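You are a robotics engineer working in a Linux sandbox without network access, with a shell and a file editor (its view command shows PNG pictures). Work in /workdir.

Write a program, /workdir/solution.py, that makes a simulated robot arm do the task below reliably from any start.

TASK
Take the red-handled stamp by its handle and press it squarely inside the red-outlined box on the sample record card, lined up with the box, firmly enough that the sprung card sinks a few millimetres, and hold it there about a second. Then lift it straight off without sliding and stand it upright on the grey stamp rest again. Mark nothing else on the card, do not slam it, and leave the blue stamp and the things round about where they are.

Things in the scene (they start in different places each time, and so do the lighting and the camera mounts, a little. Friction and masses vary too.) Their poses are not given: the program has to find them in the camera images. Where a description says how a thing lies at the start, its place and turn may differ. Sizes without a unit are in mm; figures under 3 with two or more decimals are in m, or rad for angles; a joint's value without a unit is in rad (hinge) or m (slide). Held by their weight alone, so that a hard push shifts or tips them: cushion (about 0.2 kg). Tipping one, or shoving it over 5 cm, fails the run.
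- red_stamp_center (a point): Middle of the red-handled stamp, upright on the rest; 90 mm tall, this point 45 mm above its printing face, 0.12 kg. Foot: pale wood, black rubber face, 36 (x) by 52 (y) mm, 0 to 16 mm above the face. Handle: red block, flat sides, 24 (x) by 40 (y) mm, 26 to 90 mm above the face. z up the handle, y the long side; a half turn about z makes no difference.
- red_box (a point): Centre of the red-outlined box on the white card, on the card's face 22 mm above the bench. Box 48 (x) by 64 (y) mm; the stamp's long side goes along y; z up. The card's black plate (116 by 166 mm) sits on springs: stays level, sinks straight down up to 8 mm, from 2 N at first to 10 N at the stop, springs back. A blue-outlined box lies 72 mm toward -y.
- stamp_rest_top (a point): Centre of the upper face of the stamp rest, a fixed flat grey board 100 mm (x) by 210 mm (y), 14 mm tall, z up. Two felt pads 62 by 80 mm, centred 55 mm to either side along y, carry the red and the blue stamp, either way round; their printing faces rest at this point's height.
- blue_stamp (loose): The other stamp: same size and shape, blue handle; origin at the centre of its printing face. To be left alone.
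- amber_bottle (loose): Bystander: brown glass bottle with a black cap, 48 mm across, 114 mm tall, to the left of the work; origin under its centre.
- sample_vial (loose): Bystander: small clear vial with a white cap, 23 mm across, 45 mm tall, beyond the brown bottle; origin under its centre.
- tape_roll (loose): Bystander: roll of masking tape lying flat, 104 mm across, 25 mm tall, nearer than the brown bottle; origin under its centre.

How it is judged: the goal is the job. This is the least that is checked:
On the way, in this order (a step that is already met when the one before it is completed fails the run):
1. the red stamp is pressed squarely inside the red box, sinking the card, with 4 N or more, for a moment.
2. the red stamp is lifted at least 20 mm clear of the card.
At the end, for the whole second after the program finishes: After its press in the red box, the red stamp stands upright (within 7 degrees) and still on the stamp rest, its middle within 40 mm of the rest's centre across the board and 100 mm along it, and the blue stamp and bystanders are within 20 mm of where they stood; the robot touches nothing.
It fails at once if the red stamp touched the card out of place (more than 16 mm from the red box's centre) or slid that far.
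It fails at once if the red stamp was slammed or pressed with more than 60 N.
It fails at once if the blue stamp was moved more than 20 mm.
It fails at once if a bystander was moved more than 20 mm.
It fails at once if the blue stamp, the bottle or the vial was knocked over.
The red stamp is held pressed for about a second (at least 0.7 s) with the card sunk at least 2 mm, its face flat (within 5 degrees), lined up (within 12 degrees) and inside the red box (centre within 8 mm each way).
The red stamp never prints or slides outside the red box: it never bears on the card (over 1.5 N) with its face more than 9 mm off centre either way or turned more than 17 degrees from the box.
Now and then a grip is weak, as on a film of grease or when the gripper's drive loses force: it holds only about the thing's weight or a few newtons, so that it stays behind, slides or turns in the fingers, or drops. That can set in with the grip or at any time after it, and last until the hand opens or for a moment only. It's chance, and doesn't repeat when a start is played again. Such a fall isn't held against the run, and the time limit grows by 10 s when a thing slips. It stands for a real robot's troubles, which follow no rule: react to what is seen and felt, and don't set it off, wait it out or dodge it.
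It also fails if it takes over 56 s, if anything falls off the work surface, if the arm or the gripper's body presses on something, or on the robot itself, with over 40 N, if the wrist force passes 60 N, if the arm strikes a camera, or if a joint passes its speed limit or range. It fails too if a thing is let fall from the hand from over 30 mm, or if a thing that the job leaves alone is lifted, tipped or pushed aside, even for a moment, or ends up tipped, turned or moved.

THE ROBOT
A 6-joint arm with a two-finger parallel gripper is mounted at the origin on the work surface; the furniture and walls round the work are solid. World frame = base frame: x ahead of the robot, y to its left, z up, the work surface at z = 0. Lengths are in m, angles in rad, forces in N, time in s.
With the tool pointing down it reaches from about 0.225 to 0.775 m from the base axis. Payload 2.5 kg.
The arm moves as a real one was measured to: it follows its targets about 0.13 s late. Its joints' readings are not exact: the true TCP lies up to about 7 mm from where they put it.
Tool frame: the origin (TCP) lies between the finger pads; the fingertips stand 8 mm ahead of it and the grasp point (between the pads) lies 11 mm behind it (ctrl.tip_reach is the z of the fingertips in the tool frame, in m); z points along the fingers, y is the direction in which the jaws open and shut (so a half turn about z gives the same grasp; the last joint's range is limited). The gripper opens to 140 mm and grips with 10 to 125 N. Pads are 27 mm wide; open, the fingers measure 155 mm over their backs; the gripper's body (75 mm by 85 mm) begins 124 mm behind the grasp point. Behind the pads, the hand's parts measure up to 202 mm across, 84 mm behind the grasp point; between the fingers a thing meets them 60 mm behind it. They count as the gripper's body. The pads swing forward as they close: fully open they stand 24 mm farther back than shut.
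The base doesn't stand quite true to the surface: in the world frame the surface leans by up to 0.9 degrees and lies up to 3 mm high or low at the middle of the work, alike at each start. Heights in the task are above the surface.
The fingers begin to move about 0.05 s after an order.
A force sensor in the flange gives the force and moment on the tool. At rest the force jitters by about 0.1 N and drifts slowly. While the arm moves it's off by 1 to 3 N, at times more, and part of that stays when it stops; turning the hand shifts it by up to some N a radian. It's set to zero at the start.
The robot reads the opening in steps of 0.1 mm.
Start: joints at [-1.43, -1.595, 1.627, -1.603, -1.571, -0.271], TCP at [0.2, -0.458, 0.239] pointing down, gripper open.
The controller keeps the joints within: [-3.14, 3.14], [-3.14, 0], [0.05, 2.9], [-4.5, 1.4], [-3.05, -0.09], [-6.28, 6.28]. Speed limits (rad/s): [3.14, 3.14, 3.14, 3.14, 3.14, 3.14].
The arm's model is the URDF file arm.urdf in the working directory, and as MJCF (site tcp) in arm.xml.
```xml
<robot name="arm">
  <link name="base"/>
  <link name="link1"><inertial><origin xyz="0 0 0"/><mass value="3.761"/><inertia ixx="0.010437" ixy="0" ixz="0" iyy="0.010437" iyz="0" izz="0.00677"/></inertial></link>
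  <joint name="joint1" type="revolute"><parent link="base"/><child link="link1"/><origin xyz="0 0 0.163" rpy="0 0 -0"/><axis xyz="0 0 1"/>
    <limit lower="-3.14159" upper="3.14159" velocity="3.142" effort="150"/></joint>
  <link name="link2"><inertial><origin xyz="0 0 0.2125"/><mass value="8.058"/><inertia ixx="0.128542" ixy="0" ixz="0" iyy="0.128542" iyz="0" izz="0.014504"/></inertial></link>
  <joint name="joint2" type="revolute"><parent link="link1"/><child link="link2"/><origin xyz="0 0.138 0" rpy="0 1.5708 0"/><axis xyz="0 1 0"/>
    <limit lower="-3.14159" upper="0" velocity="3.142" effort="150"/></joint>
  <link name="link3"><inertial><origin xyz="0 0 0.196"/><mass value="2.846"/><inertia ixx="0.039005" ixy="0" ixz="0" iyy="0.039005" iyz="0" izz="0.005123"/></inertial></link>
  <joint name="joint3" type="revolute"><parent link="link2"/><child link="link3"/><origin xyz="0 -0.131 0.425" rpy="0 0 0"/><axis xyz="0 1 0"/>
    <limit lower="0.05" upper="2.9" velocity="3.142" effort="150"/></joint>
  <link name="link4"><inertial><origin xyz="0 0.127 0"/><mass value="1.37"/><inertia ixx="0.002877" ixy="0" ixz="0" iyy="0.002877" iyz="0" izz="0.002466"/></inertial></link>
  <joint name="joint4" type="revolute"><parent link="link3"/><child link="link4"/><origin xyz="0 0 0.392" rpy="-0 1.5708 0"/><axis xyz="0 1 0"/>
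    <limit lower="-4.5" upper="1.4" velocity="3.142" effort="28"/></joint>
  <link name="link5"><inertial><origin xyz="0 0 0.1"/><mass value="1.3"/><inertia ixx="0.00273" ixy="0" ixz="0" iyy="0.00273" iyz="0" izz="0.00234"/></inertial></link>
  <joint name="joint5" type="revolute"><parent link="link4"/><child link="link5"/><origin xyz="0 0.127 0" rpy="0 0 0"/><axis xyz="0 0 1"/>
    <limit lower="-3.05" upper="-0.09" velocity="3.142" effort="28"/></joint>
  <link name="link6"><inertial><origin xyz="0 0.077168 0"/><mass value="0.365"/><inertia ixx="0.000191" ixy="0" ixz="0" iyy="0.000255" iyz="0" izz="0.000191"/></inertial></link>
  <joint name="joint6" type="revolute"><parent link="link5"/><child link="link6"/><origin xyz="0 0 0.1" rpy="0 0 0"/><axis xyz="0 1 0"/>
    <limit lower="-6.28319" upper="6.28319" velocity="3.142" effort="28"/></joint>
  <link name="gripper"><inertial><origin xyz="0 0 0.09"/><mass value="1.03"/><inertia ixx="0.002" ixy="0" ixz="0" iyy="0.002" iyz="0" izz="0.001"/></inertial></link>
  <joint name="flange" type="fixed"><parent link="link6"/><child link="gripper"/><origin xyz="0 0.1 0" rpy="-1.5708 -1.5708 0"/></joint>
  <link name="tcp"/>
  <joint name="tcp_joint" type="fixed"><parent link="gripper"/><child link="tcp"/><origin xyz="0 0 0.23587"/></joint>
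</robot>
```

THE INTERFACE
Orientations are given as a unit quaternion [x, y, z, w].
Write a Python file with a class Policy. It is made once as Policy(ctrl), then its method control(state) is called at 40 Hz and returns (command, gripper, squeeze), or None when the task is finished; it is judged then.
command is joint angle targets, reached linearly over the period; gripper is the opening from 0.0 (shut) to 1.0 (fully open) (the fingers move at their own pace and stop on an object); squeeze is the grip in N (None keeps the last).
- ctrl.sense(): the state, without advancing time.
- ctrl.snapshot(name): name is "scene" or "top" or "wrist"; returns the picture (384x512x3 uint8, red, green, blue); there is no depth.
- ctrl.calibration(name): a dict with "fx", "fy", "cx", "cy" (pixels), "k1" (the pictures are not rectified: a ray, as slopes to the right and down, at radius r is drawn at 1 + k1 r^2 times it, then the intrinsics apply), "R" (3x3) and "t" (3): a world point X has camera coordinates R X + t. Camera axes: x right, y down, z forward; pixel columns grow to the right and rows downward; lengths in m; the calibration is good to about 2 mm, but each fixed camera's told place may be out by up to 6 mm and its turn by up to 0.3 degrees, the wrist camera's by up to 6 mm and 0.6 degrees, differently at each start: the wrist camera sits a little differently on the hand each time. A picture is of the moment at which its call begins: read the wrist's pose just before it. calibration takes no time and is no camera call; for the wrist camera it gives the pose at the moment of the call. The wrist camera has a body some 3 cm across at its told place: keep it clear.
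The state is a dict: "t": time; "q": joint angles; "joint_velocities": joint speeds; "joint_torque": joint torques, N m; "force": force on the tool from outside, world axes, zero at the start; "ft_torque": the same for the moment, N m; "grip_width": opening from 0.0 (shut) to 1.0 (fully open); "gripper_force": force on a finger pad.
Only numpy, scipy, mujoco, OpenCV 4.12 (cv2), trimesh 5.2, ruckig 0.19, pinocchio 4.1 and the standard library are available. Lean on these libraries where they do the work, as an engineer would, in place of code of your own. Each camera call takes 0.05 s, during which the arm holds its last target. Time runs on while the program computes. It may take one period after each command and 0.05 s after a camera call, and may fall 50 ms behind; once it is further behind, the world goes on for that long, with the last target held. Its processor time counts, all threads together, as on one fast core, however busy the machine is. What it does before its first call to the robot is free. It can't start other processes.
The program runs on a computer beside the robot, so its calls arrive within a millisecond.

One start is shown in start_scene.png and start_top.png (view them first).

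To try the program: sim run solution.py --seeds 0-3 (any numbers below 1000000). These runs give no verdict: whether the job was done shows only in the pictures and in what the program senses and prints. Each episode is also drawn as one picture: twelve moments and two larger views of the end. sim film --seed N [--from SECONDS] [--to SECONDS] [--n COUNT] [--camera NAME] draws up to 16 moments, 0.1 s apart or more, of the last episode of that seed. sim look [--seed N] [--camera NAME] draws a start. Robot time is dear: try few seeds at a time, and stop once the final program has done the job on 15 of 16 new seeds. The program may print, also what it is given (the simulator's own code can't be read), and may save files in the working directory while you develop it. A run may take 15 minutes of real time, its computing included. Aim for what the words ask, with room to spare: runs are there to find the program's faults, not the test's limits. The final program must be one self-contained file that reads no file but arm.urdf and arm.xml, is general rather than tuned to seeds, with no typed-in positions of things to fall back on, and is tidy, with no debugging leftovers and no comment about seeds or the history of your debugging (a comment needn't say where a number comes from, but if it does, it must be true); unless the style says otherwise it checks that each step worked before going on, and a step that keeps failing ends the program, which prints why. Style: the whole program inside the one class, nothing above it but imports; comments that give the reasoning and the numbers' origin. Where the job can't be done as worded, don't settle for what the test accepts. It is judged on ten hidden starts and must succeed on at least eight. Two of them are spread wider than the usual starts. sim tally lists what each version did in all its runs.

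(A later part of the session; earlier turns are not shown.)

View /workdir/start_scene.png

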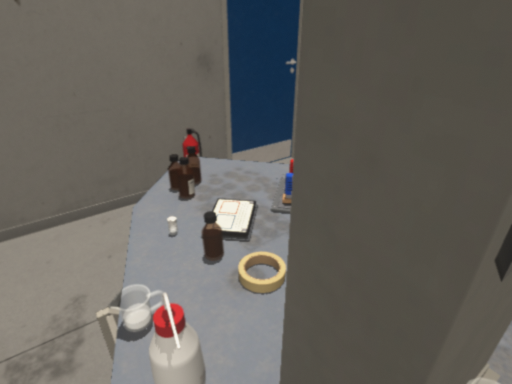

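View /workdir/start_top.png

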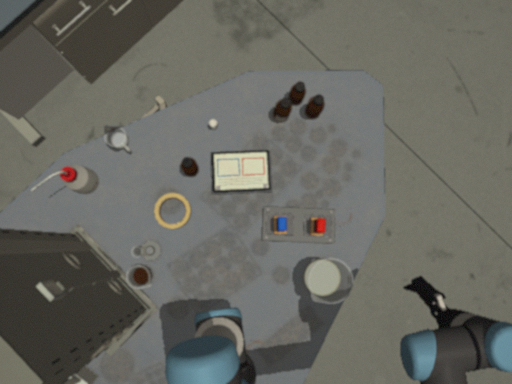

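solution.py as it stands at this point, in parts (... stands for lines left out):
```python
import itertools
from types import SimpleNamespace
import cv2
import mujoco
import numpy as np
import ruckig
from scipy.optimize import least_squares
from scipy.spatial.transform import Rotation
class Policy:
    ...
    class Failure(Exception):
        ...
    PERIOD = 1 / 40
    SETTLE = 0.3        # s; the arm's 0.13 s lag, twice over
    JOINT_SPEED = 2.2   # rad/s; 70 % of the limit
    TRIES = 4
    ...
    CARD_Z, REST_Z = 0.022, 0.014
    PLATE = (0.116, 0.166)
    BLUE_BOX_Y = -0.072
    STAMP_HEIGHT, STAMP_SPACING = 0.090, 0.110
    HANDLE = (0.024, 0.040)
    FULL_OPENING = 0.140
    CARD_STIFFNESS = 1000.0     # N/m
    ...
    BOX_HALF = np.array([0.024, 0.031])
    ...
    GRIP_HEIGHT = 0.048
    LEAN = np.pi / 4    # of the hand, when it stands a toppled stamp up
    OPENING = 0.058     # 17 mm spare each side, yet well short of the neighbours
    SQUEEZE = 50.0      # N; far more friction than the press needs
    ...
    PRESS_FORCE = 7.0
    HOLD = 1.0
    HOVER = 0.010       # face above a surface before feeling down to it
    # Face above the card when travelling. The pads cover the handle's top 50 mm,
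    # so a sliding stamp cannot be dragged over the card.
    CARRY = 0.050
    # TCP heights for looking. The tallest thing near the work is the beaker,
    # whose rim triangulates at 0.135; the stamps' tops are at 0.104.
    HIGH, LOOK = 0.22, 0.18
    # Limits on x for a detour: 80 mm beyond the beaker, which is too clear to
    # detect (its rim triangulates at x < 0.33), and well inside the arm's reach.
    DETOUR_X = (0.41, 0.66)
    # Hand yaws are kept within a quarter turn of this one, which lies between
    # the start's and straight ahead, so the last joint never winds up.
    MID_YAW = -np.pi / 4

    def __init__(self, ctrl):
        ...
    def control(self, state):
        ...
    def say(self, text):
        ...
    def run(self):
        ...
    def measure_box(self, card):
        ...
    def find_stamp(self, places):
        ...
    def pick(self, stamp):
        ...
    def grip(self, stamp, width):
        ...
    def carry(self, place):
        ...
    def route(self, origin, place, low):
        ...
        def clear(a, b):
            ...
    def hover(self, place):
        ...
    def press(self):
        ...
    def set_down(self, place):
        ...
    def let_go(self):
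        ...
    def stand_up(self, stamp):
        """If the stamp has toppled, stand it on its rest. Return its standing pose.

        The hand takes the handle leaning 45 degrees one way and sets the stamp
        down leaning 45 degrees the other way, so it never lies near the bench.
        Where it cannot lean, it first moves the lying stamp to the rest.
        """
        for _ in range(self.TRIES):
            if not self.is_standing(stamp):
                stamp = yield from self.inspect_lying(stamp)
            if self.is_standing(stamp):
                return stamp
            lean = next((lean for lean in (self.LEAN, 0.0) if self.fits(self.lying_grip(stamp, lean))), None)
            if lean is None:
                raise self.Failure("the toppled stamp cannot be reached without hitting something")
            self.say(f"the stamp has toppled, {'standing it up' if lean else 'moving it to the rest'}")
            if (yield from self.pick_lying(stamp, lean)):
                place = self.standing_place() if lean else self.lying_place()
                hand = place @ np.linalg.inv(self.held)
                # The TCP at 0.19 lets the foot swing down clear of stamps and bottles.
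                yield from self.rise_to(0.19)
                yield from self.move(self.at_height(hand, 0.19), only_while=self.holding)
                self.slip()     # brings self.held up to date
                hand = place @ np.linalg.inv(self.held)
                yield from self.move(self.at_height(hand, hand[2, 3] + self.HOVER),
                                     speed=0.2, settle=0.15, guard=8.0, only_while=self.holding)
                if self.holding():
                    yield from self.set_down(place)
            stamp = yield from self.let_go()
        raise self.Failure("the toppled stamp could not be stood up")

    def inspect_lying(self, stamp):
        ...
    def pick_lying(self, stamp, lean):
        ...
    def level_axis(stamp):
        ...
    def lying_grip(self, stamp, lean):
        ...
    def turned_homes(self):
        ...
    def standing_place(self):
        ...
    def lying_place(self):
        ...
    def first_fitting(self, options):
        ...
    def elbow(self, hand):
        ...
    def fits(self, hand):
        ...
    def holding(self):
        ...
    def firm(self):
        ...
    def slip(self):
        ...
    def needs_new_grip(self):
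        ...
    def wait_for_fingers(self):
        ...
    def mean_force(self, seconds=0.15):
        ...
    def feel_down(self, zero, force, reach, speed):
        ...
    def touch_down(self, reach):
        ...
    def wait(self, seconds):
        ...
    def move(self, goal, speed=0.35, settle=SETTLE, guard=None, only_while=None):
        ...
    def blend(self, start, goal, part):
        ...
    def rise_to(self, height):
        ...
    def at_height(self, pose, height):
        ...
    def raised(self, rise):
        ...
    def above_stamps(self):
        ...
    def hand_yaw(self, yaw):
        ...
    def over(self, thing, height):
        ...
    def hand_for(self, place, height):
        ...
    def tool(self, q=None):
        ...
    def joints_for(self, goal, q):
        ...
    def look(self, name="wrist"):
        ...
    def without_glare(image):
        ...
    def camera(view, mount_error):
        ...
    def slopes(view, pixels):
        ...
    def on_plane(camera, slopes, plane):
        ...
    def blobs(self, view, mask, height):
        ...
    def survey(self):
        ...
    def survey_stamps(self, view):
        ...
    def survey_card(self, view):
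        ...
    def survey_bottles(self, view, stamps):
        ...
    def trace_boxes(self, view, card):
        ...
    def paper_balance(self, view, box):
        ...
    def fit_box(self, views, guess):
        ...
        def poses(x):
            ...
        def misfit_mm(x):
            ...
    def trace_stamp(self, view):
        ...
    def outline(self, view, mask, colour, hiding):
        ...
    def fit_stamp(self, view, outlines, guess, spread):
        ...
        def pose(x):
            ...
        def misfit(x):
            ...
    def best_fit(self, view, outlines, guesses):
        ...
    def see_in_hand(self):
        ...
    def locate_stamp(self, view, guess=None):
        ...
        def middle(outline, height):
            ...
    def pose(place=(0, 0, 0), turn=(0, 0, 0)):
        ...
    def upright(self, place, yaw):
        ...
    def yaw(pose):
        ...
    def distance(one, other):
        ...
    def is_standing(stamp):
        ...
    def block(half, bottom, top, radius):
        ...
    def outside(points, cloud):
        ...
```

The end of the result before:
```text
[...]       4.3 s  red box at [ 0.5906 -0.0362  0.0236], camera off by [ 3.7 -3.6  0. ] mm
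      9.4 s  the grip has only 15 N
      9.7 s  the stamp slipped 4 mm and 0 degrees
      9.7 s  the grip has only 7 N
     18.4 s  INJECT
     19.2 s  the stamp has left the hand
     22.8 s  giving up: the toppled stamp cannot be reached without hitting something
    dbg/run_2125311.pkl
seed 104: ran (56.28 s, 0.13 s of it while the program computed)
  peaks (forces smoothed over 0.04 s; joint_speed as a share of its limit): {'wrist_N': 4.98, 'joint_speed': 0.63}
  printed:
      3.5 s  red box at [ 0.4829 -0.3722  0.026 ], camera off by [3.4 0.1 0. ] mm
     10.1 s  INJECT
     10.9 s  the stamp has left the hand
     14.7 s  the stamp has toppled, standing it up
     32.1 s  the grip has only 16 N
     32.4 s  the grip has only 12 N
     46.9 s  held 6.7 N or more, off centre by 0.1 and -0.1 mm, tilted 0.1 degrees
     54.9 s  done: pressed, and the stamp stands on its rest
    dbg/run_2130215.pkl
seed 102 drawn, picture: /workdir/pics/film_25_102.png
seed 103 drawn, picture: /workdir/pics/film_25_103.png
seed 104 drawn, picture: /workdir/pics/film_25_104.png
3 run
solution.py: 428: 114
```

```bash
cd /workdir; sim film --seed 102 --from 10 --to 38 --n 16 --camera wrist; sed -n 400,720p solution.py
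```

View /workdir/pics/film_25_102.png

```text
picture: /workdir/pics/part_2_102.png

    def first_fitting(self, options):
        """Of (place, hand) pairs, the first place whose hand fits."""
        for place, hand in options:
            if self.fits(hand):
                return place
        raise self.Failure("there is no room to lean the hand at the rest")

    def elbow(self, hand):
        """The elbow's angle with the hand at this pose; NaN if it is out of reach."""
        q, start = self.target, self.tool(self.target)
        try:
            for part in np.linspace(0.2, 1, 5):
                q = self.joints_for(self.blend(start, hand, part), q)
        except self.Failure:
            return np.nan
        return q[2]

    def fits(self, hand):
        """Whether the hand can come down to this pose, clear of the blue stamp and the bottles."""
        things = np.vstack([self.blue, self.bottles])
        columns = np.vstack([np.c_[things, np.full(len(things), z)] for z in (0.02, 0.05, 0.08, 0.11)])
        x, y, z = ((columns - hand[:3, 3]) @ hand[:3, :3]).T
        # The hand as a wedge that widens from the pads (27 mm by the opening) to its
        # body and links, sized from the task text, plus 12 mm for the blue handle.
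        hit = ((z < 0.02) & (np.abs(x) < 0.03 + 0.2 * np.clip(-z, 0, 0.135))
               & (np.abs(y) < 0.052 + 0.37 * np.clip(-z, 0, 0.095)))
        # The elbow keeps away from straight, and from folding the wrist onto the upper arm.
        return not hit.any() and all(0.4 < self.elbow(pose) < 2.65 for pose in (hand, self.at_height(hand, 0.19)))

    # ------------------------------------------------------------ hand and touch

    def holding(self):
        # Pinched at the tips the pads lean in by some mm; empty, they shut.
        return self.state["grip_width"] * self.FULL_OPENING > self.width / 2

    def firm(self):
        """Whether the pads press with anything like the force ordered."""
        firm = self.state["gripper_force"] > self.SQUEEZE / 3
        if not firm:
            self.say(f"the grip has only {self.state['gripper_force']:.0f} N")
        return firm

    def slip(self):
        """How far the stamp has moved in the hand (infinite if gone); self.held follows it."""
        for _ in range(self.TRIES):
            if not self.holding():
                self.say("the stamp has left the hand")
                return np.inf
            seen = self.see_in_hand()
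            if seen is not None:
                break
        else:
            raise self.Failure("the stamp cannot be made out in the hand")
        change = np.linalg.inv(self.held) @ seen
        shift = np.linalg.norm(change[:3, 3])
        turn = Rotation.from_matrix(change[:3, :3]).magnitude()
        slip = max(shift, turn * self.STAMP_HEIGHT)
        if slip < 0.003:    # without a slip the measurement wanders by about 2 mm
            return 0.0
        self.say(f"the stamp slipped {1000 * shift:.0f} mm and {np.degrees(turn):.0f} degrees")
        self.held = seen
        return slip

    def needs_new_grip(self):
        # A few mm of slip can be allowed for when aiming.
        return self.slip() > 0.007 or not self.firm()

    def wait_for_fingers(self):
        yield from self.wait(0.15)
        for _ in range(20):
            before = self.state["grip_width"]
            yield from self.wait(0.1)
            if abs(self.state["grip_width"] - before) < 0.002:
                return

    def mean_force(self, seconds=0.15):
        """Upward force on the tool, averaged against the sensor's jitter."""
        samples = []
        for _ in self.wait(seconds):
            yield
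            samples.append(self.state["force"][2])
        return np.mean(samples)

    def feel_down(self, zero, force, reach, speed):
        """Creep down by at most reach; True once the tool is pushed up with force."""
        step = speed * self.PERIOD
        for _ in range(int(reach / step)):
            if self.state["force"][2] - zero > force:
                return True
            self.target = self.joints_for(self.raised(-step), self.target)
            yield
        return False

    def touch_down(self, reach):
        """Creep down onto something hard; True if it was felt.

        The arm gives only about 1 mm to 20 N, so go slowly, and on contact take
        back the way by which the target leads the arm.
        """
        zero = yield from self.mean_force()
        touched = yield from self.feel_down(zero, 2.5, reach, speed=0.006)
        if touched:
            lead = self.tool()[2, 3] - self.tool(self.target)[2, 3]
            self.target = self.joints_for(self.raised(lead), self.target)
        yield from self.wait(0.15)
        return touched

    # -------------------------------------------------------------------- motion

    def wait(self, seconds):
        for _ in range(round(seconds / self.PERIOD)):
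            yield

    def move(self, goal, speed=0.35, settle=SETTLE, guard=None, only_while=None):
        """Straight, jerk-limited move of the TCP; False if it was cut short.

        It stops when the force changes by more than guard, or when the test
        only_while no longer holds.
        """
        start = self.tool(self.target)
        # A radian counts as 0.22 m: turns peak at 1.6 rad/s, half the joints' limit.
        turn = Rotation.from_matrix(goal[:3, :3] @ start[:3, :3].T).magnitude()
        length = max(np.linalg.norm(goal[:3, 3] - start[:3, 3]), 0.22 * turn, 1e-5)
        request, profile = ruckig.InputParameter(1), ruckig.Trajectory(1)
        request.target_position = [length]
        request.max_velocity, request.max_acceleration, request.max_jerk = [speed], [0.9], [8.0]
        ruckig.Ruckig(1).calculate(request, profile)
        force = np.array(self.state["force"])
        finished = True
        for t in np.arange(self.PERIOD, profile.duration + self.PERIOD, self.PERIOD):
            blocked = guard and np.linalg.norm(self.state["force"] - force) > guard
            if blocked:     # the target leads the arm, and would go on pushing
                self.target = np.array(self.state["q"])
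            if blocked or (only_while and not only_while()):
                finished = False
                break
            part = profile.at_time(min(t, profile.duration))[0][0] / length
            joints = self.joints_for(self.blend(start, goal, part), self.target)
            periods = 1 + int(np.abs(joints - self.target).max() / (self.JOINT_SPEED * self.PERIOD))
            for self.target in np.linspace(self.target, joints, periods + 1)[1:]:
                yield
        yield from self.wait(settle)
        return finished

    def blend(self, start, goal, part):
        """Hand pose part of the way from start to goal.

        Yaw and lean are blended separately, so the hand never leans more on the
        way than at either end.
        """
        first, last = (Rotation.from_matrix(pose[:3, :3]).as_euler("ZYX") for pose in (start, goal))
        angles = first + part * ((last - first + np.pi) % (2 * np.pi) - np.pi)
        return self.pose(start[:3, 3] + part * (goal[:3, 3] - start[:3, 3]),
                         Rotation.from_euler("ZYX", angles).as_rotvec())

    def rise_to(self, height):
        rise = height - self.tool(self.target)[2, 3]
        if rise > 0:
            yield from self.move(self.raised(rise), speed=0.25, settle=0.1)

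    def at_height(self, pose, height):
        return self.pose([0, 0, height - pose[2, 3]]) @ pose

    def raised(self, rise):
        return self.pose([0, 0, rise]) @ self.tool(self.target)

    def above_stamps(self):
        """A height 25 mm clear of a stamp that stands on the rest."""
        return self.box[2, 3] - self.CARD_Z + self.REST_Z + self.STAMP_HEIGHT + 0.025

    def hand_yaw(self, yaw):
        """Of yaw and its half turn, the one nearer MID_YAW."""
        return self.MID_YAW + (yaw - self.MID_YAW + np.pi / 2) % np.pi - np.pi / 2

    def over(self, thing, height):
        """Hand pointing down over thing, its jaws opening along the thing's x."""
        hand = self.upright([*thing[:2, 3], height], self.hand_yaw(self.yaw(thing) + np.pi / 2))
        return hand @ self.pose(turn=[np.pi, 0, 0])

    def hand_for(self, place, height):
        """Hand pose that holds the stamp level, lined up with place, its face at height."""
        hands = [self.upright([*place[:2, 3], height], self.yaw(place) + turn) @ np.linalg.inv(self.held)
                 for turn in (0, np.pi)]
        return max(hands, key=lambda hand: np.cos(self.yaw(hand) - self.MID_YAW))

    def tool(self, q=None):
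        """Pose of the TCP for joints q, by default those now read."""
        self.data.qpos[:] = self.state["q"] if q is None else q
        mujoco.mj_kinematics(self.model, self.data)
        pose = self.pose(self.data.site("tcp").xpos)
        pose[:3, :3] = self.data.site("tcp").xmat.reshape(3, 3)
        return pose

    def joints_for(self, goal, q):
        """Newton's method from the nearby joints q."""
        jacobian = np.zeros((6, 6))
        low, high = self.model.jnt_range.T
        for _ in range(15):
            now = self.tool(q)
            error = np.r_[goal[:3, 3] - now[:3, 3],
                          Rotation.from_matrix(goal[:3, :3] @ now[:3, :3].T).as_rotvec()]
            if np.linalg.norm(error) < 1e-6:
                return q
            mujoco.mj_comPos(self.model, self.data)
            mujoco.mj_jacSite(self.model, self.data, jacobian[:3], jacobian[3:], 0)
            q = np.clip(q + np.linalg.lstsq(jacobian, error)[0], low + 0.02, high - 0.02)
        raise self.Failure(f"the hand cannot reach {np.round(goal[:3, 3], 3)}")

    # ------------------------------------------------------------------- cameras

    def look(self, name="wrist"):
        self.state = self.ctrl.sense()
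        tool = self.tool()
        told = self.ctrl.calibration(name)
        image = self.ctrl.snapshot(name).astype(np.float32)
        if name == "wrist":
            image = self.without_glare(image)
        to_camera = self.pose(told["t"])
        to_camera[:3, :3] = told["R"]
        return SimpleNamespace(
            image=image, tool=tool, told=np.linalg.inv(to_camera),
            matrix=np.array([[told["fx"], 0, told["cx"]], [0, told["fy"], told["cy"]], [0, 0, 1]]),
            distortion=np.array([told["k1"], 0, 0, 0]))

    @staticmethod
    def without_glare(image):
        """Take out the lens's veil, which tints the fingers and greys the shadows.

        Measured on the fingers, the veil is the picture blurred by some 30 pixels,
        at up to 45 % strength. The black fingers (level 12 without it) are always
        in view, so the darkest places next to bright ones give the strength.
        """
        small = cv2.resize(image, None, fx=1 / 4, fy=1 / 4, interpolation=cv2.INTER_AREA)
        veil = cv2.GaussianBlur(small, (0, 0), 30 / 4)
        lit = veil > 0.5 * np.median(veil)
        strength = np.float32(np.clip(np.percentile((small[lit] - 12) / veil[lit], 1), 0, 0.6))
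        veil = cv2.resize(veil, image.shape[1::-1])
        return np.maximum(image - strength * veil, 0) / (1 - strength)

    @staticmethod
    def camera(view, mount_error):
        return view.tool @ mount_error @ np.linalg.inv(view.tool) @ view.told

    @staticmethod
    def slopes(view, pixels):
        pixels = np.asarray(pixels, float).reshape(-1, 1, 2)
        return cv2.undistortPoints(pixels, view.matrix, view.distortion).reshape(-1, 2)

    @staticmethod
    def on_plane(camera, slopes, plane):
        """Where rays meet the xy plane of the pose plane, in its coordinates."""
        local = np.linalg.inv(plane) @ camera
        rays = np.c_[slopes, np.ones(len(slopes))] @ local[:3, :3].T
        return (local[:3, 3] - rays * local[2, 3] / rays[:, 2:])[:, :2]

    def blobs(self, view, mask, height):
        """Centre and area of each blob of mask, as if it lay at height."""
        _, _, stats, centres = cv2.connectedComponentsWithStats(mask.astype(np.uint8))
        scale = (view.told[2, 3] - height) / view.matrix[0, 0]
        return [(self.on_plane(view.told, self.slopes(view, centre), self.pose([0, 0, height]))[0],
                 area * scale ** 2) for centre, area in zip(centres[1:], stats[1:, cv2.CC_STAT_AREA])]

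    def survey(self):
        """Rough red stamp pose, blue stamp place, card pose and bottles from the top camera."""
        for _ in range(self.TRIES):
            view = self.look("top")
            stamps, card = self.survey_stamps(view), self.survey_card(view)
            if stamps is not None and card is not None:
                red, blue = stamps
                return red, blue, card, self.survey_bottles(view, [red[:2, 3], blue])
        raise self.Failure(f"the top camera does not show the {'card' if stamps else 'two stamps'}")

    def survey_stamps(self, view):
        # Other things are red or blue too, but not both, handle-sized and 110 mm apart.
        r, g, b = cv2.split(view.image)
        height = self.REST_Z + 0.8 * self.STAMP_HEIGHT
        for ratio in (2.0, 1.5):    # glare washes the colours out
            masks = (r > ratio * g + 10) & (r > ratio * b), (b > ratio * r + 10) & (b > 1.2 * g)
            reds, blues = ([centre for centre, area in self.blobs(view, mask, height) if 4e-4 < area < 3e-3]
                           for mask in masks)
            pairs = [(abs(np.linalg.norm(red - blue) - self.STAMP_SPACING), red, blue)
                     for red, blue in itertools.product(reds, blues)]
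            misfit, red, blue = min(pairs, key=lambda pair: pair[0], default=(np.inf, None, None))
            if misfit < 0.04:
                return self.upright([*red, self.REST_Z], np.arctan2(*(red - blue)[::-1])), blue
        return None

    def survey_card(self, view):
        # The card is the bright, well-filled rectangle a little smaller than its
        # plate. Several thresholds are tried because the lighting varies.
        grey = view.image.mean(axis=2)
        best, card = 0.04, None
        for level in range(50, 240, 12):
            contours, _ = cv2.findContours((grey > level).astype(np.uint8), cv2.RETR_LIST,
                                           cv2.CHAIN_APPROX_SIMPLE)
            for contour in contours:
                if not 800 < cv2.contourArea(contour) < 4000:
                    continue
                outline = np.float32(self.on_plane(view.told, self.slopes(view, contour),
                                                   self.pose([0, 0, self.CARD_Z])))
                centre, (width, length), degrees = cv2.minAreaRect(outline)
                if width > length:
                    width, length, degrees = length, width, degrees + 90
                # The plate shows as a border some 8 mm wide.
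                misfit = np.abs(np.subtract(self.PLATE, (width, length)) - 0.016).sum()
                if misfit < best and cv2.contourArea(outline) > 0.85 * width * length:
                    best, card = misfit, self.upright([*centre, self.CARD_Z], np.radians(degrees))
        return card

    def survey_bottles(self, view, stamps):
        """Places covered by brown bottles. A shadow taken for one only costs a higher route."""
        bench = np.median(view.image[96:288, 128:384], axis=(0, 1))
        r, g, b = cv2.split(cv2.blur(view.image, (3, 3)) / bench)
        # Shadows dim all colours alike; brown glass takes more of the blue. The
        # black cap is taken in as the dark patch next to the brown.
        brown = cv2.erode(np.uint8((g < 0.7) & (b < 0.85 * r) & (r < 0.8)), np.ones((2, 2)))
        dark = cv2.morphologyEx(np.uint8((g < 0.7) & (r < 0.8)), cv2.MORPH_OPEN, np.ones((9, 9)))
        rows, columns = np.nonzero((dark & cv2.dilate(brown, np.ones((9, 9))))[::2, ::2])
        if len(rows) == 0:
            return np.zeros((0, 2))
```

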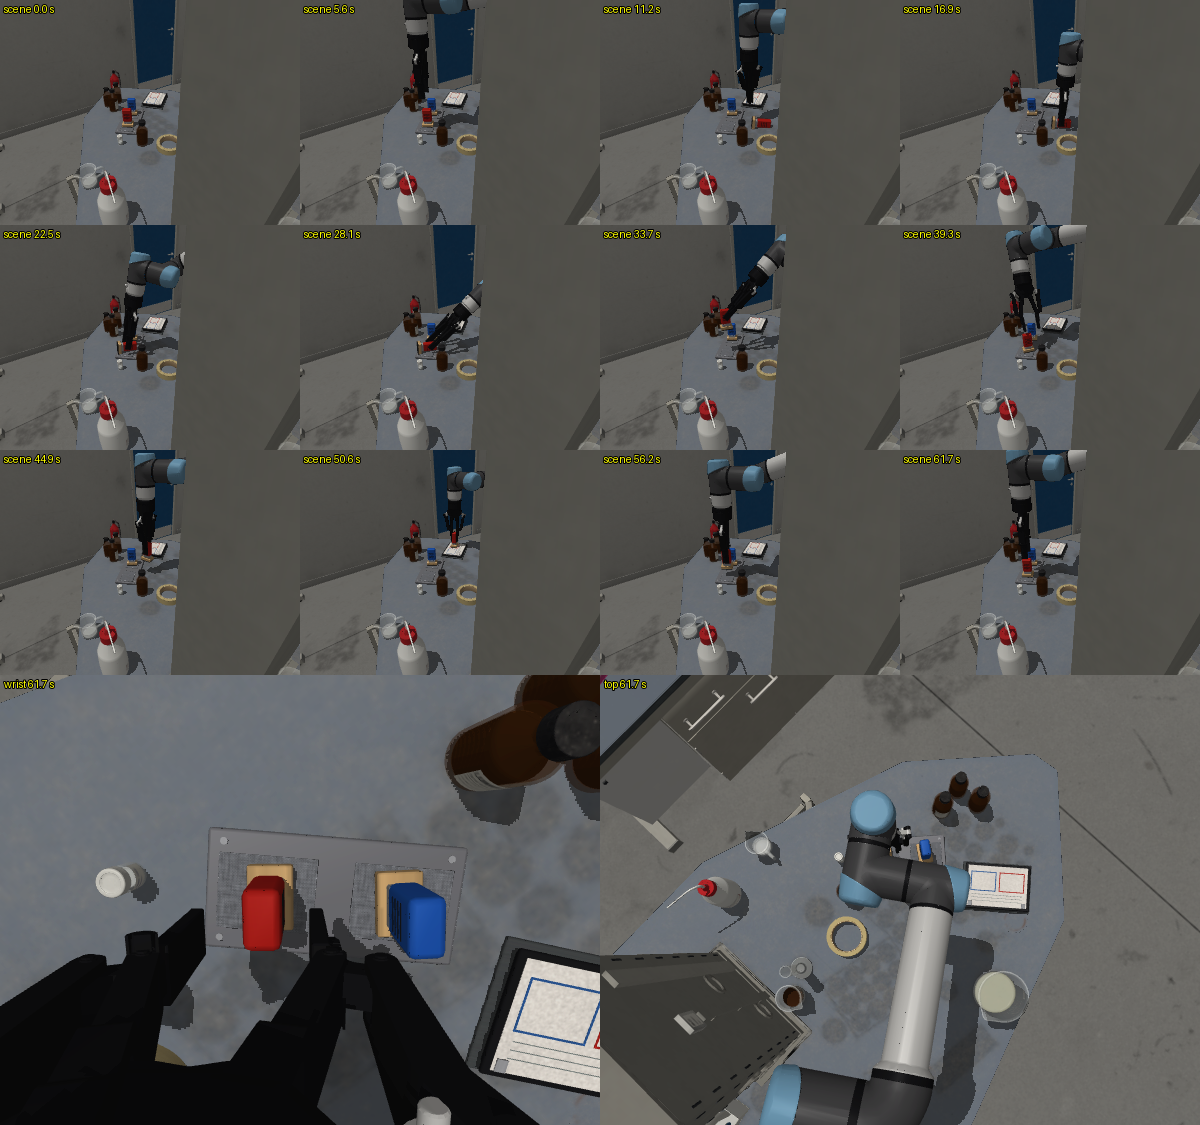

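```bash
cd /workdir; python3 - <<'E'
s=open('solution.py').read()
def rep(a,b,n=1):
    global s
    assert s.count(a)==n,(a,s.count(a)); s=s.replace(a,b)
rep('''            for self.target in np.linspace(self.target, joints, periods + 1)[1:]:
                yield
''','''            for target in np.linspace(self.target, joints, periods + 1)[1:]:
                self.target = target
                yield
''')
rep('''        return not hit.any() and all(0.4 < self.elbow(pose) < 2.65 for pose in (hand, self.at_height(hand, 0.19)))
''','''        poses = hand, self.at_height(hand, self.SWING)
        return not hit.any() and all(0.4 < self.elbow(pose) < 2.65 for pose in poses)
''')
rep("                # The TCP at 0.19 lets the foot swing down clear of stamps and bottles.\n","")
rep("rise_to(0.19)","rise_to(self.SWING)"); rep("at_height(hand, 0.19)","at_height(hand, self.SWING)")
rep("    # Limits on x for a detour","    SWING = 0.19        # TCP height at which a stamp can swing upright over the bottles\n    # Limits on x for a detour")
rep("""        # The hand as a wedge that widens from the pads (27 mm by the opening) to its
        # body and links, sized from the task text, plus 12 mm for the blue handle.""","""        # The hand as a wedge that widens from the pads to its links and body (an
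        # estimate for half-open jaws), plus some 12 mm for the blue handle's size.""")
rep("(level 12 without it)","(about level 12 without it)")
rep("range(50, 240, 12)","range(40, 240, 8)")
rep("# A radian counts as 0.22 m: turns peak at 1.6 rad/s, half the joints' limit.","# A radian counts as 0.22 m: at full speed turns peak at 1.6 rad/s.")
open('solution.py','w').write(s)
E
python3 -m pyflakes solution.py 2>&1 | head; sim run solution.py --seeds 2000-2003
```

```text
seed 2000: ran (25.72 s)
  peaks (forces smoothed over 0.04 s; joint_speed as a share of its limit): {'wrist_N': 6.01, 'joint_speed': 0.67}
  printed:
      4.0 s  red box at [ 0.5009 -0.1103  0.0267], camera off by [-0.  -0.5  0. ] mm
     16.4 s  held 6.9 N or more, off centre by -0.0 and -0.0 mm, tilted 0.1 degrees
     24.4 s  done: pressed, and the stamp stands on its rest
seed 2001: ran (26.55 s)
  peaks (forces smoothed over 0.04 s; joint_speed as a share of its limit): {'wrist_N': 5.08, 'joint_speed': 0.67}
  printed:
      4.2 s  red box at [ 0.6024 -0.0697  0.0248], camera off by [5.2 4.  0. ] mm
     16.9 s  held 6.8 N or more, off centre by 0.0 and 0.0 mm, tilted 0.1 degrees
     25.2 s  done: pressed, and the stamp stands on its rest
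seed 2002: ran (26.62 s, 0.05 s of it while the program computed)
  peaks (forces smoothed over 0.04 s; joint_speed as a share of its limit): {'wrist_N': 5.83, 'joint_speed': 0.61}
  printed:
      4.2 s  red box at [ 0.5026 -0.0361  0.0251], camera off by [-1.3  1.8  0. ] mm
     17.1 s  held 7.1 N or more, off centre by 0.0 and -0.1 mm, tilted 0.2 degrees
     25.3 s  done: pressed, and the stamp stands on its rest
seed 2003: ran (26.3 s)
  peaks (forces smoothed over 0.04 s; joint_speed as a share of its limit): {'wrist_N': 6.89, 'joint_speed': 0.62}
  printed:
      4.2 s  red box at [ 0.4896 -0.0178  0.0207], camera off by [ 2.8  2.9 -0. ] mm
     16.9 s  held 6.5 N or more, off centre by 0.0 and 0.6 mm, tilted 0.5 degrees
     24.9 s  done: pressed, and the stamp stands on its rest
seed 2000 drawn, picture: /workdir/pics/film_29_2000.png
seed 2001 drawn, picture: /workdir/pics/film_29_2001.png
seed 2002 drawn, picture: /workdir/pics/film_29_2002.png
seed 2003 drawn, picture: /workdir/pics/film_29_2003.png
4 run
```

```bash
cd /workdir; sim run solution.py --seeds 2004-2007 | grep -v drawn; sim run solution.py --seeds 2008-2011 | grep -v drawn
```

```text
seed 2004: ran (26.17 s)
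  peaks (forces smoothed over 0.04 s; joint_speed as a share of its limit): {'wrist_N': 6.14, 'joint_speed': 0.68}
  printed:
      4.2 s  red box at [ 0.549  -0.0725  0.0215], camera off by [-0.9  2.7 -0. ] mm
     16.7 s  held 6.7 N or more, off centre by 0.1 and 0.0 mm, tilted 0.2 degrees
     24.8 s  done: pressed, and the stamp stands on its rest
seed 2005: ran (24.57 s)
  peaks (forces smoothed over 0.04 s; joint_speed as a share of its limit): {'wrist_N': 5.91, 'joint_speed': 0.54}
  printed:
      3.6 s  red box at [ 0.4511 -0.3321  0.025 ], camera off by [-1.4 -4.5  0. ] mm
     15.5 s  held 7.1 N or more, off centre by -0.0 and -0.1 mm, tilted 0.1 degrees
     23.2 s  done: pressed, and the stamp stands on its rest
seed 2006: ran (25.5 s)
  peaks (forces smoothed over 0.04 s; joint_speed as a share of its limit): {'wrist_N': 6.24, 'joint_speed': 0.55}
  printed:
      3.6 s  red box at [ 0.4349 -0.2428  0.0264], camera off by [3.4 4.5 0. ] mm
     16.1 s  held 6.5 N or more, off centre by 0.1 and -0.1 mm, tilted 0.4 degrees
     24.1 s  done: pressed, and the stamp stands on its rest
seed 2007: ran (25.14 s, 0.17 s of it while the program computed)
  peaks (forces smoothed over 0.04 s; joint_speed as a share of its limit): {'wrist_N': 6.79, 'joint_speed': 0.68}
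  printed:
      4.2 s  red box at [ 0.6429 -0.1466  0.0222], camera off by [ 2.9 -5.2  0. ] mm
     16.1 s  held 7.8 N or more, off centre by 0.0 and -0.2 mm, tilted 0.3 degrees
     23.7 s  done: pressed, and the stamp stands on its rest
4 run
seed 2008: ran (26.35 s)
  peaks (forces smoothed over 0.04 s; joint_speed as a share of its limit): {'wrist_N': 6.63, 'joint_speed': 0.6}
  printed:
      4.1 s  red box at [ 0.4816 -0.0646  0.0269], camera off by [ 4.9 -1.4  0. ] mm
     16.8 s  held 7.5 N or more, off centre by 0.2 and -0.1 mm, tilted 0.3 degrees
     25.0 s  done: pressed, and the stamp stands on its rest
seed 2009: ran (31.57 s)
  peaks (forces smoothed over 0.04 s; joint_speed as a share of its limit): {'wrist_N': 5.61, 'joint_speed': 0.53}
  printed:
      3.8 s  red box at [ 0.6024 -0.3796  0.0238], camera off by [ 5.8 -1.5  0. ] mm
      8.5 s  the grip has only 16 N
      8.8 s  the grip has only 16 N
     21.9 s  held 6.8 N or more, off centre by 0.1 and 0.0 mm, tilted 0.3 degrees
     30.2 s  done: pressed, and the stamp stands on its rest
seed 2010: ran (25.85 s)
  peaks (forces smoothed over 0.04 s; joint_speed as a share of its limit): {'wrist_N': 5.42, 'joint_speed': 0.54}
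  printed:
      3.5 s  red box at [ 0.5006 -0.3647  0.0244], camera off by [1.5 0.5 0. ] mm
     16.4 s  held 6.7 N or more, off centre by -0.6 and -0.4 mm, tilted 0.4 degrees
     24.5 s  done: pressed, and the stamp stands on its rest
seed 2011: ran (26.67 s, 0.09 s of it while the program computed)
  peaks (forces smoothed over 0.04 s; joint_speed as a share of its limit): {'wrist_N': 5.71, 'joint_speed': 0.54}
  printed:
      3.9 s  red box at [ 0.5057 -0.1862  0.0233], camera off by [-1.8 -3.2  0. ] mm
     16.8 s  held 6.7 N or more, off centre by -0.1 and -0.4 mm, tilted 0.7 degrees
     25.2 s  done: pressed, and the stamp stands on its rest
4 run
```

```bash
cd /workdir; sim run solution.py --seeds 2012-2015 | grep -v drawn; sim tally solution.py | tail -25; python3 - <<'E'
import cv2,glob,numpy as np,subprocess,re
ims=[]
for s in range(2000,2016):
    im=cv2.imread(glob.glob(f'pics/film_*_{s}.png')[0])
    a=cv2.resize(im[675:,:600],(400,300)); 
    first=im[0:225,0:300]; last=im[450:675,900:1200]
    c=lambda x:cv2.resize(x[65:185,75:195],(150,150))
    t=np.hstack([a,np.vstack([c(first),c(last)])]); cv2.putText(t,str(s),(300,20),0,.6,(0,255,255),2); ims.append(t)
cv2.imwrite('m.png',np.vstack([np.hstack(ims[i:i+4]) for i in range(0,16,4)]))
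E
sim film --seed 2010 --from 14 --to 17.5 --n 12 --camera wrist
```

View /workdir/m.png

```text
seed 2012: ran (27.55 s)
  peaks (forces smoothed over 0.04 s; joint_speed as a share of its limit): {'wrist_N': 5.57, 'joint_speed': 0.55}
  printed:
      3.4 s  red box at [ 0.441  -0.3411  0.0294], camera off by [2.9 1.1 0. ] mm
     17.1 s  held 6.3 N or more, off centre by -0.1 and 0.1 mm, tilted 0.3 degrees
     26.2 s  done: pressed, and the stamp stands on its rest
seed 2013: ran (25.2 s, 0.07 s of it while the program computed)
  peaks (forces smoothed over 0.04 s; joint_speed as a share of its limit): {'wrist_N': 6.67, 'joint_speed': 0.61}
  printed:
      4.0 s  red box at [ 0.6306 -0.2287  0.0218], camera off by [-2.3 -1.8 -0. ] mm
     16.1 s  held 6.8 N or more, off centre by 0.0 and -0.1 mm, tilted 0.2 degrees
     23.8 s  done: pressed, and the stamp stands on its rest
seed 2014: ran (25.22 s)
  peaks (forces smoothed over 0.04 s; joint_speed as a share of its limit): {'wrist_N': 6.25, 'joint_speed': 0.53}
  printed:
      3.8 s  red box at [ 0.6049 -0.3622  0.0179], camera off by [ 0.2 -2.4 -0. ] mm
     16.0 s  held 7.6 N or more, off centre by 0.0 and 0.1 mm, tilted 0.2 degrees
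     23.9 s  done: pressed, and the stamp stands on its rest
seed 2015: ran (26.37 s)
  peaks (forces smoothed over 0.04 s; joint_speed as a share of its limit): {'wrist_N': 6.16, 'joint_speed': 0.66}
  printed:
      4.3 s  red box at [ 0.6005 -0.0368  0.0268], camera off by [2.9 3.2 0. ] mm
     16.8 s  held 7.1 N or more, off centre by -0.1 and 0.0 mm, tilted 0.2 degrees
     25.0 s  done: pressed, and the stamp stands on its rest
4 run
version 1, probe.py: 2 runs, on seeds 1-2; peak wrist force 0 N, highest fall 0 mm, largest shift of a thing to be left alone 0 mm
version 2, probe.py: 1 runs, on seeds 1; peak wrist force 1 N, highest fall 0 mm, largest shift of a thing to be left alone 0 mm
version 3, dev.py: 1 runs, on seeds 1; peak wrist force 6 N, highest fall 0 mm, largest shift of a thing to be left alone 0 mm
version 4, dev.py: 4 runs, on seeds 2-5; peak wrist force 6 N, highest fall 0 mm, largest shift of a thing to be left alone 0 mm
version 5, dev.py: 2 runs, on seeds 2-3; peak wrist force 19 N, highest fall 80 mm, largest shift of a thing to be left alone 13 mm
version 6, dev.py: 1 runs, on seeds 4; peak wrist force 6 N, highest fall 0 mm, largest shift of a thing to be left alone 0 mm
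version 7, dev.py: 4 runs, on seeds 100,111,116-117; peak wrist force 7 N, highest fall 0 mm, largest shift of a thing to be left alone 0 mm
version 8, dev.py: 1 runs, on seeds 111; peak wrist force 2 N, highest fall 0 mm, largest shift of a thing to be left alone 0 mm
version 9, dev.py: 3 runs, on seeds 101-103; peak wrist force 13 N, highest fall 41 mm, largest shift of a thing to be left alone 0 mm
version 10, dev.py: 3 runs, on seeds 101-103; peak wrist force 6 N, highest fall 41 mm, largest shift of a thing to be left alone 0 mm
version 11, dev.py: 3 runs, on seeds 102-104; peak wrist force 9 N, highest fall 35 mm, largest shift of a thing to be left alone 0 mm
version 12, solution.py as it stands: 16 runs, on seeds 2000-2015; peak wrist force 7 N, highest fall 0 mm, largest shift of a thing to be left alone 0 mm
picture: /workdir/pics/part_3_2010.png
```

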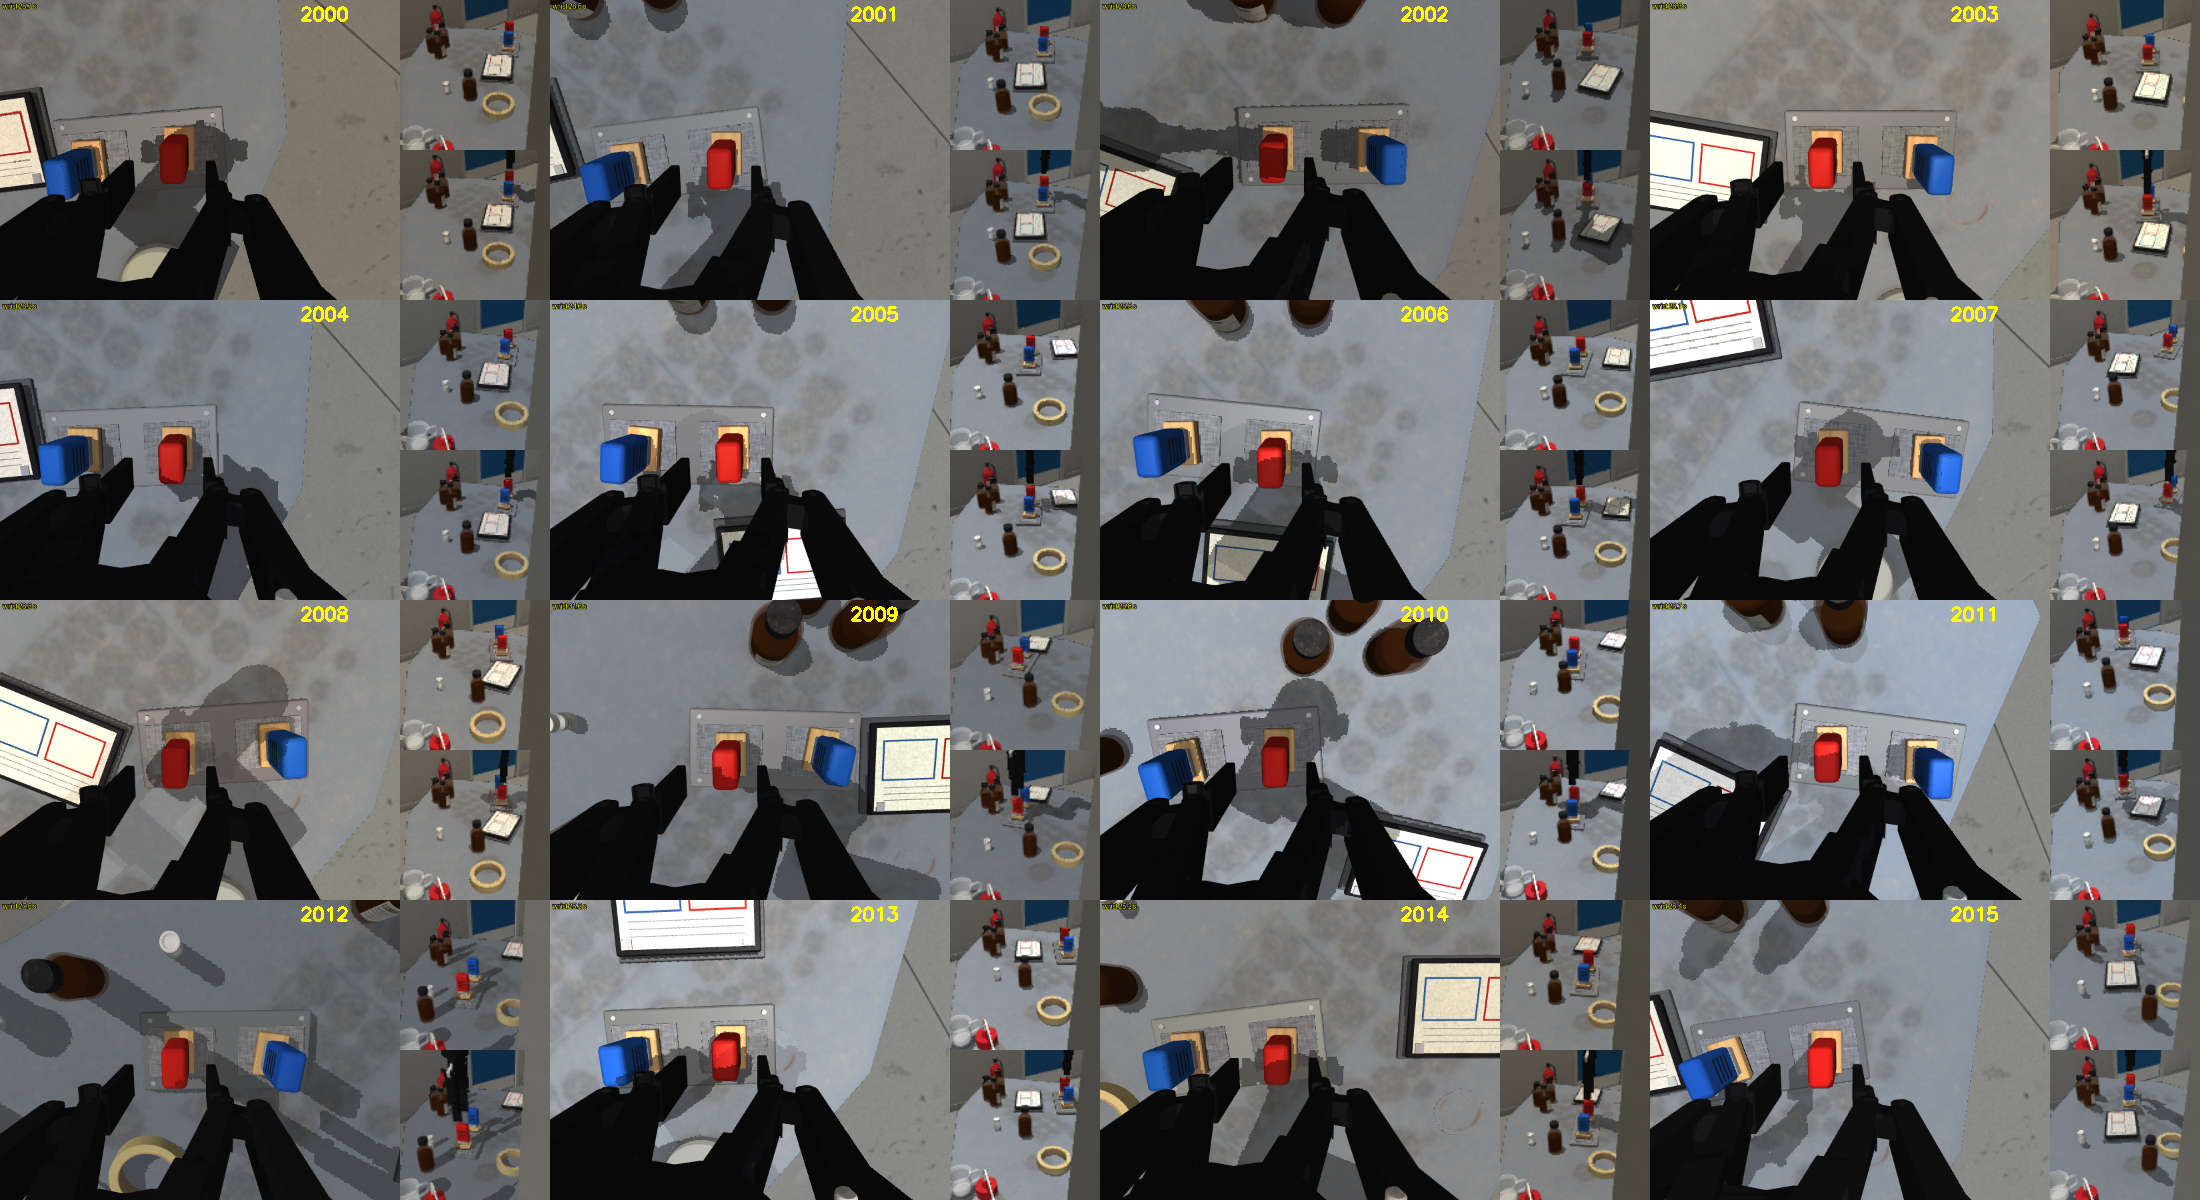

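View /workdir/pics/part_3_2010.png

```bash
cd /workdir; mkdir -p dev_tools; mv off*.py show*.py inj_*.py mkdev.py dev.py probe.py replay.py m.png m2.png dbg dev_tools/; rm -rf __pycache__; ls; grep -n -i -E "seed|dbg|debug|open\(" solution.py; wc -l solution.py; sim tally | tail -1
```

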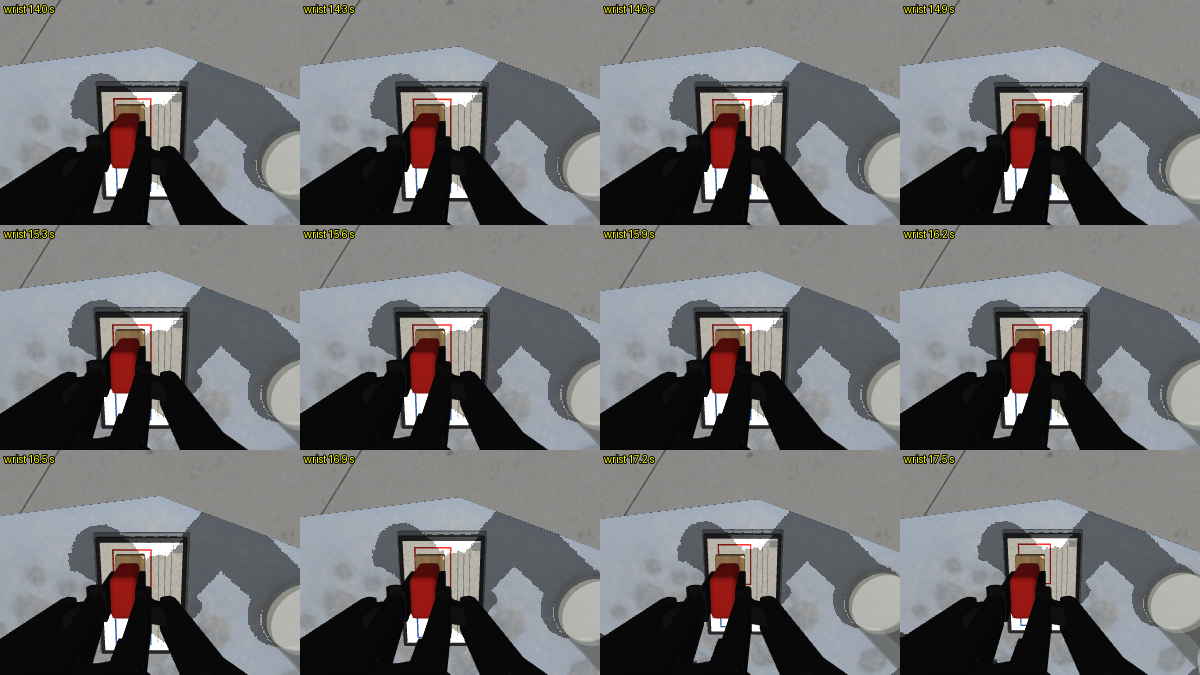

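```text
arm.urdf
arm.xml
dev_tools
pics
solution.py
start_scene.png
start_top.png
965 solution.py
version 12, solution.py as it stands: 16 runs, on seeds 2000-2015; peak wrist force 7 N, highest fall 0 mm, largest shift of a thing to be left alone 0 mm
```

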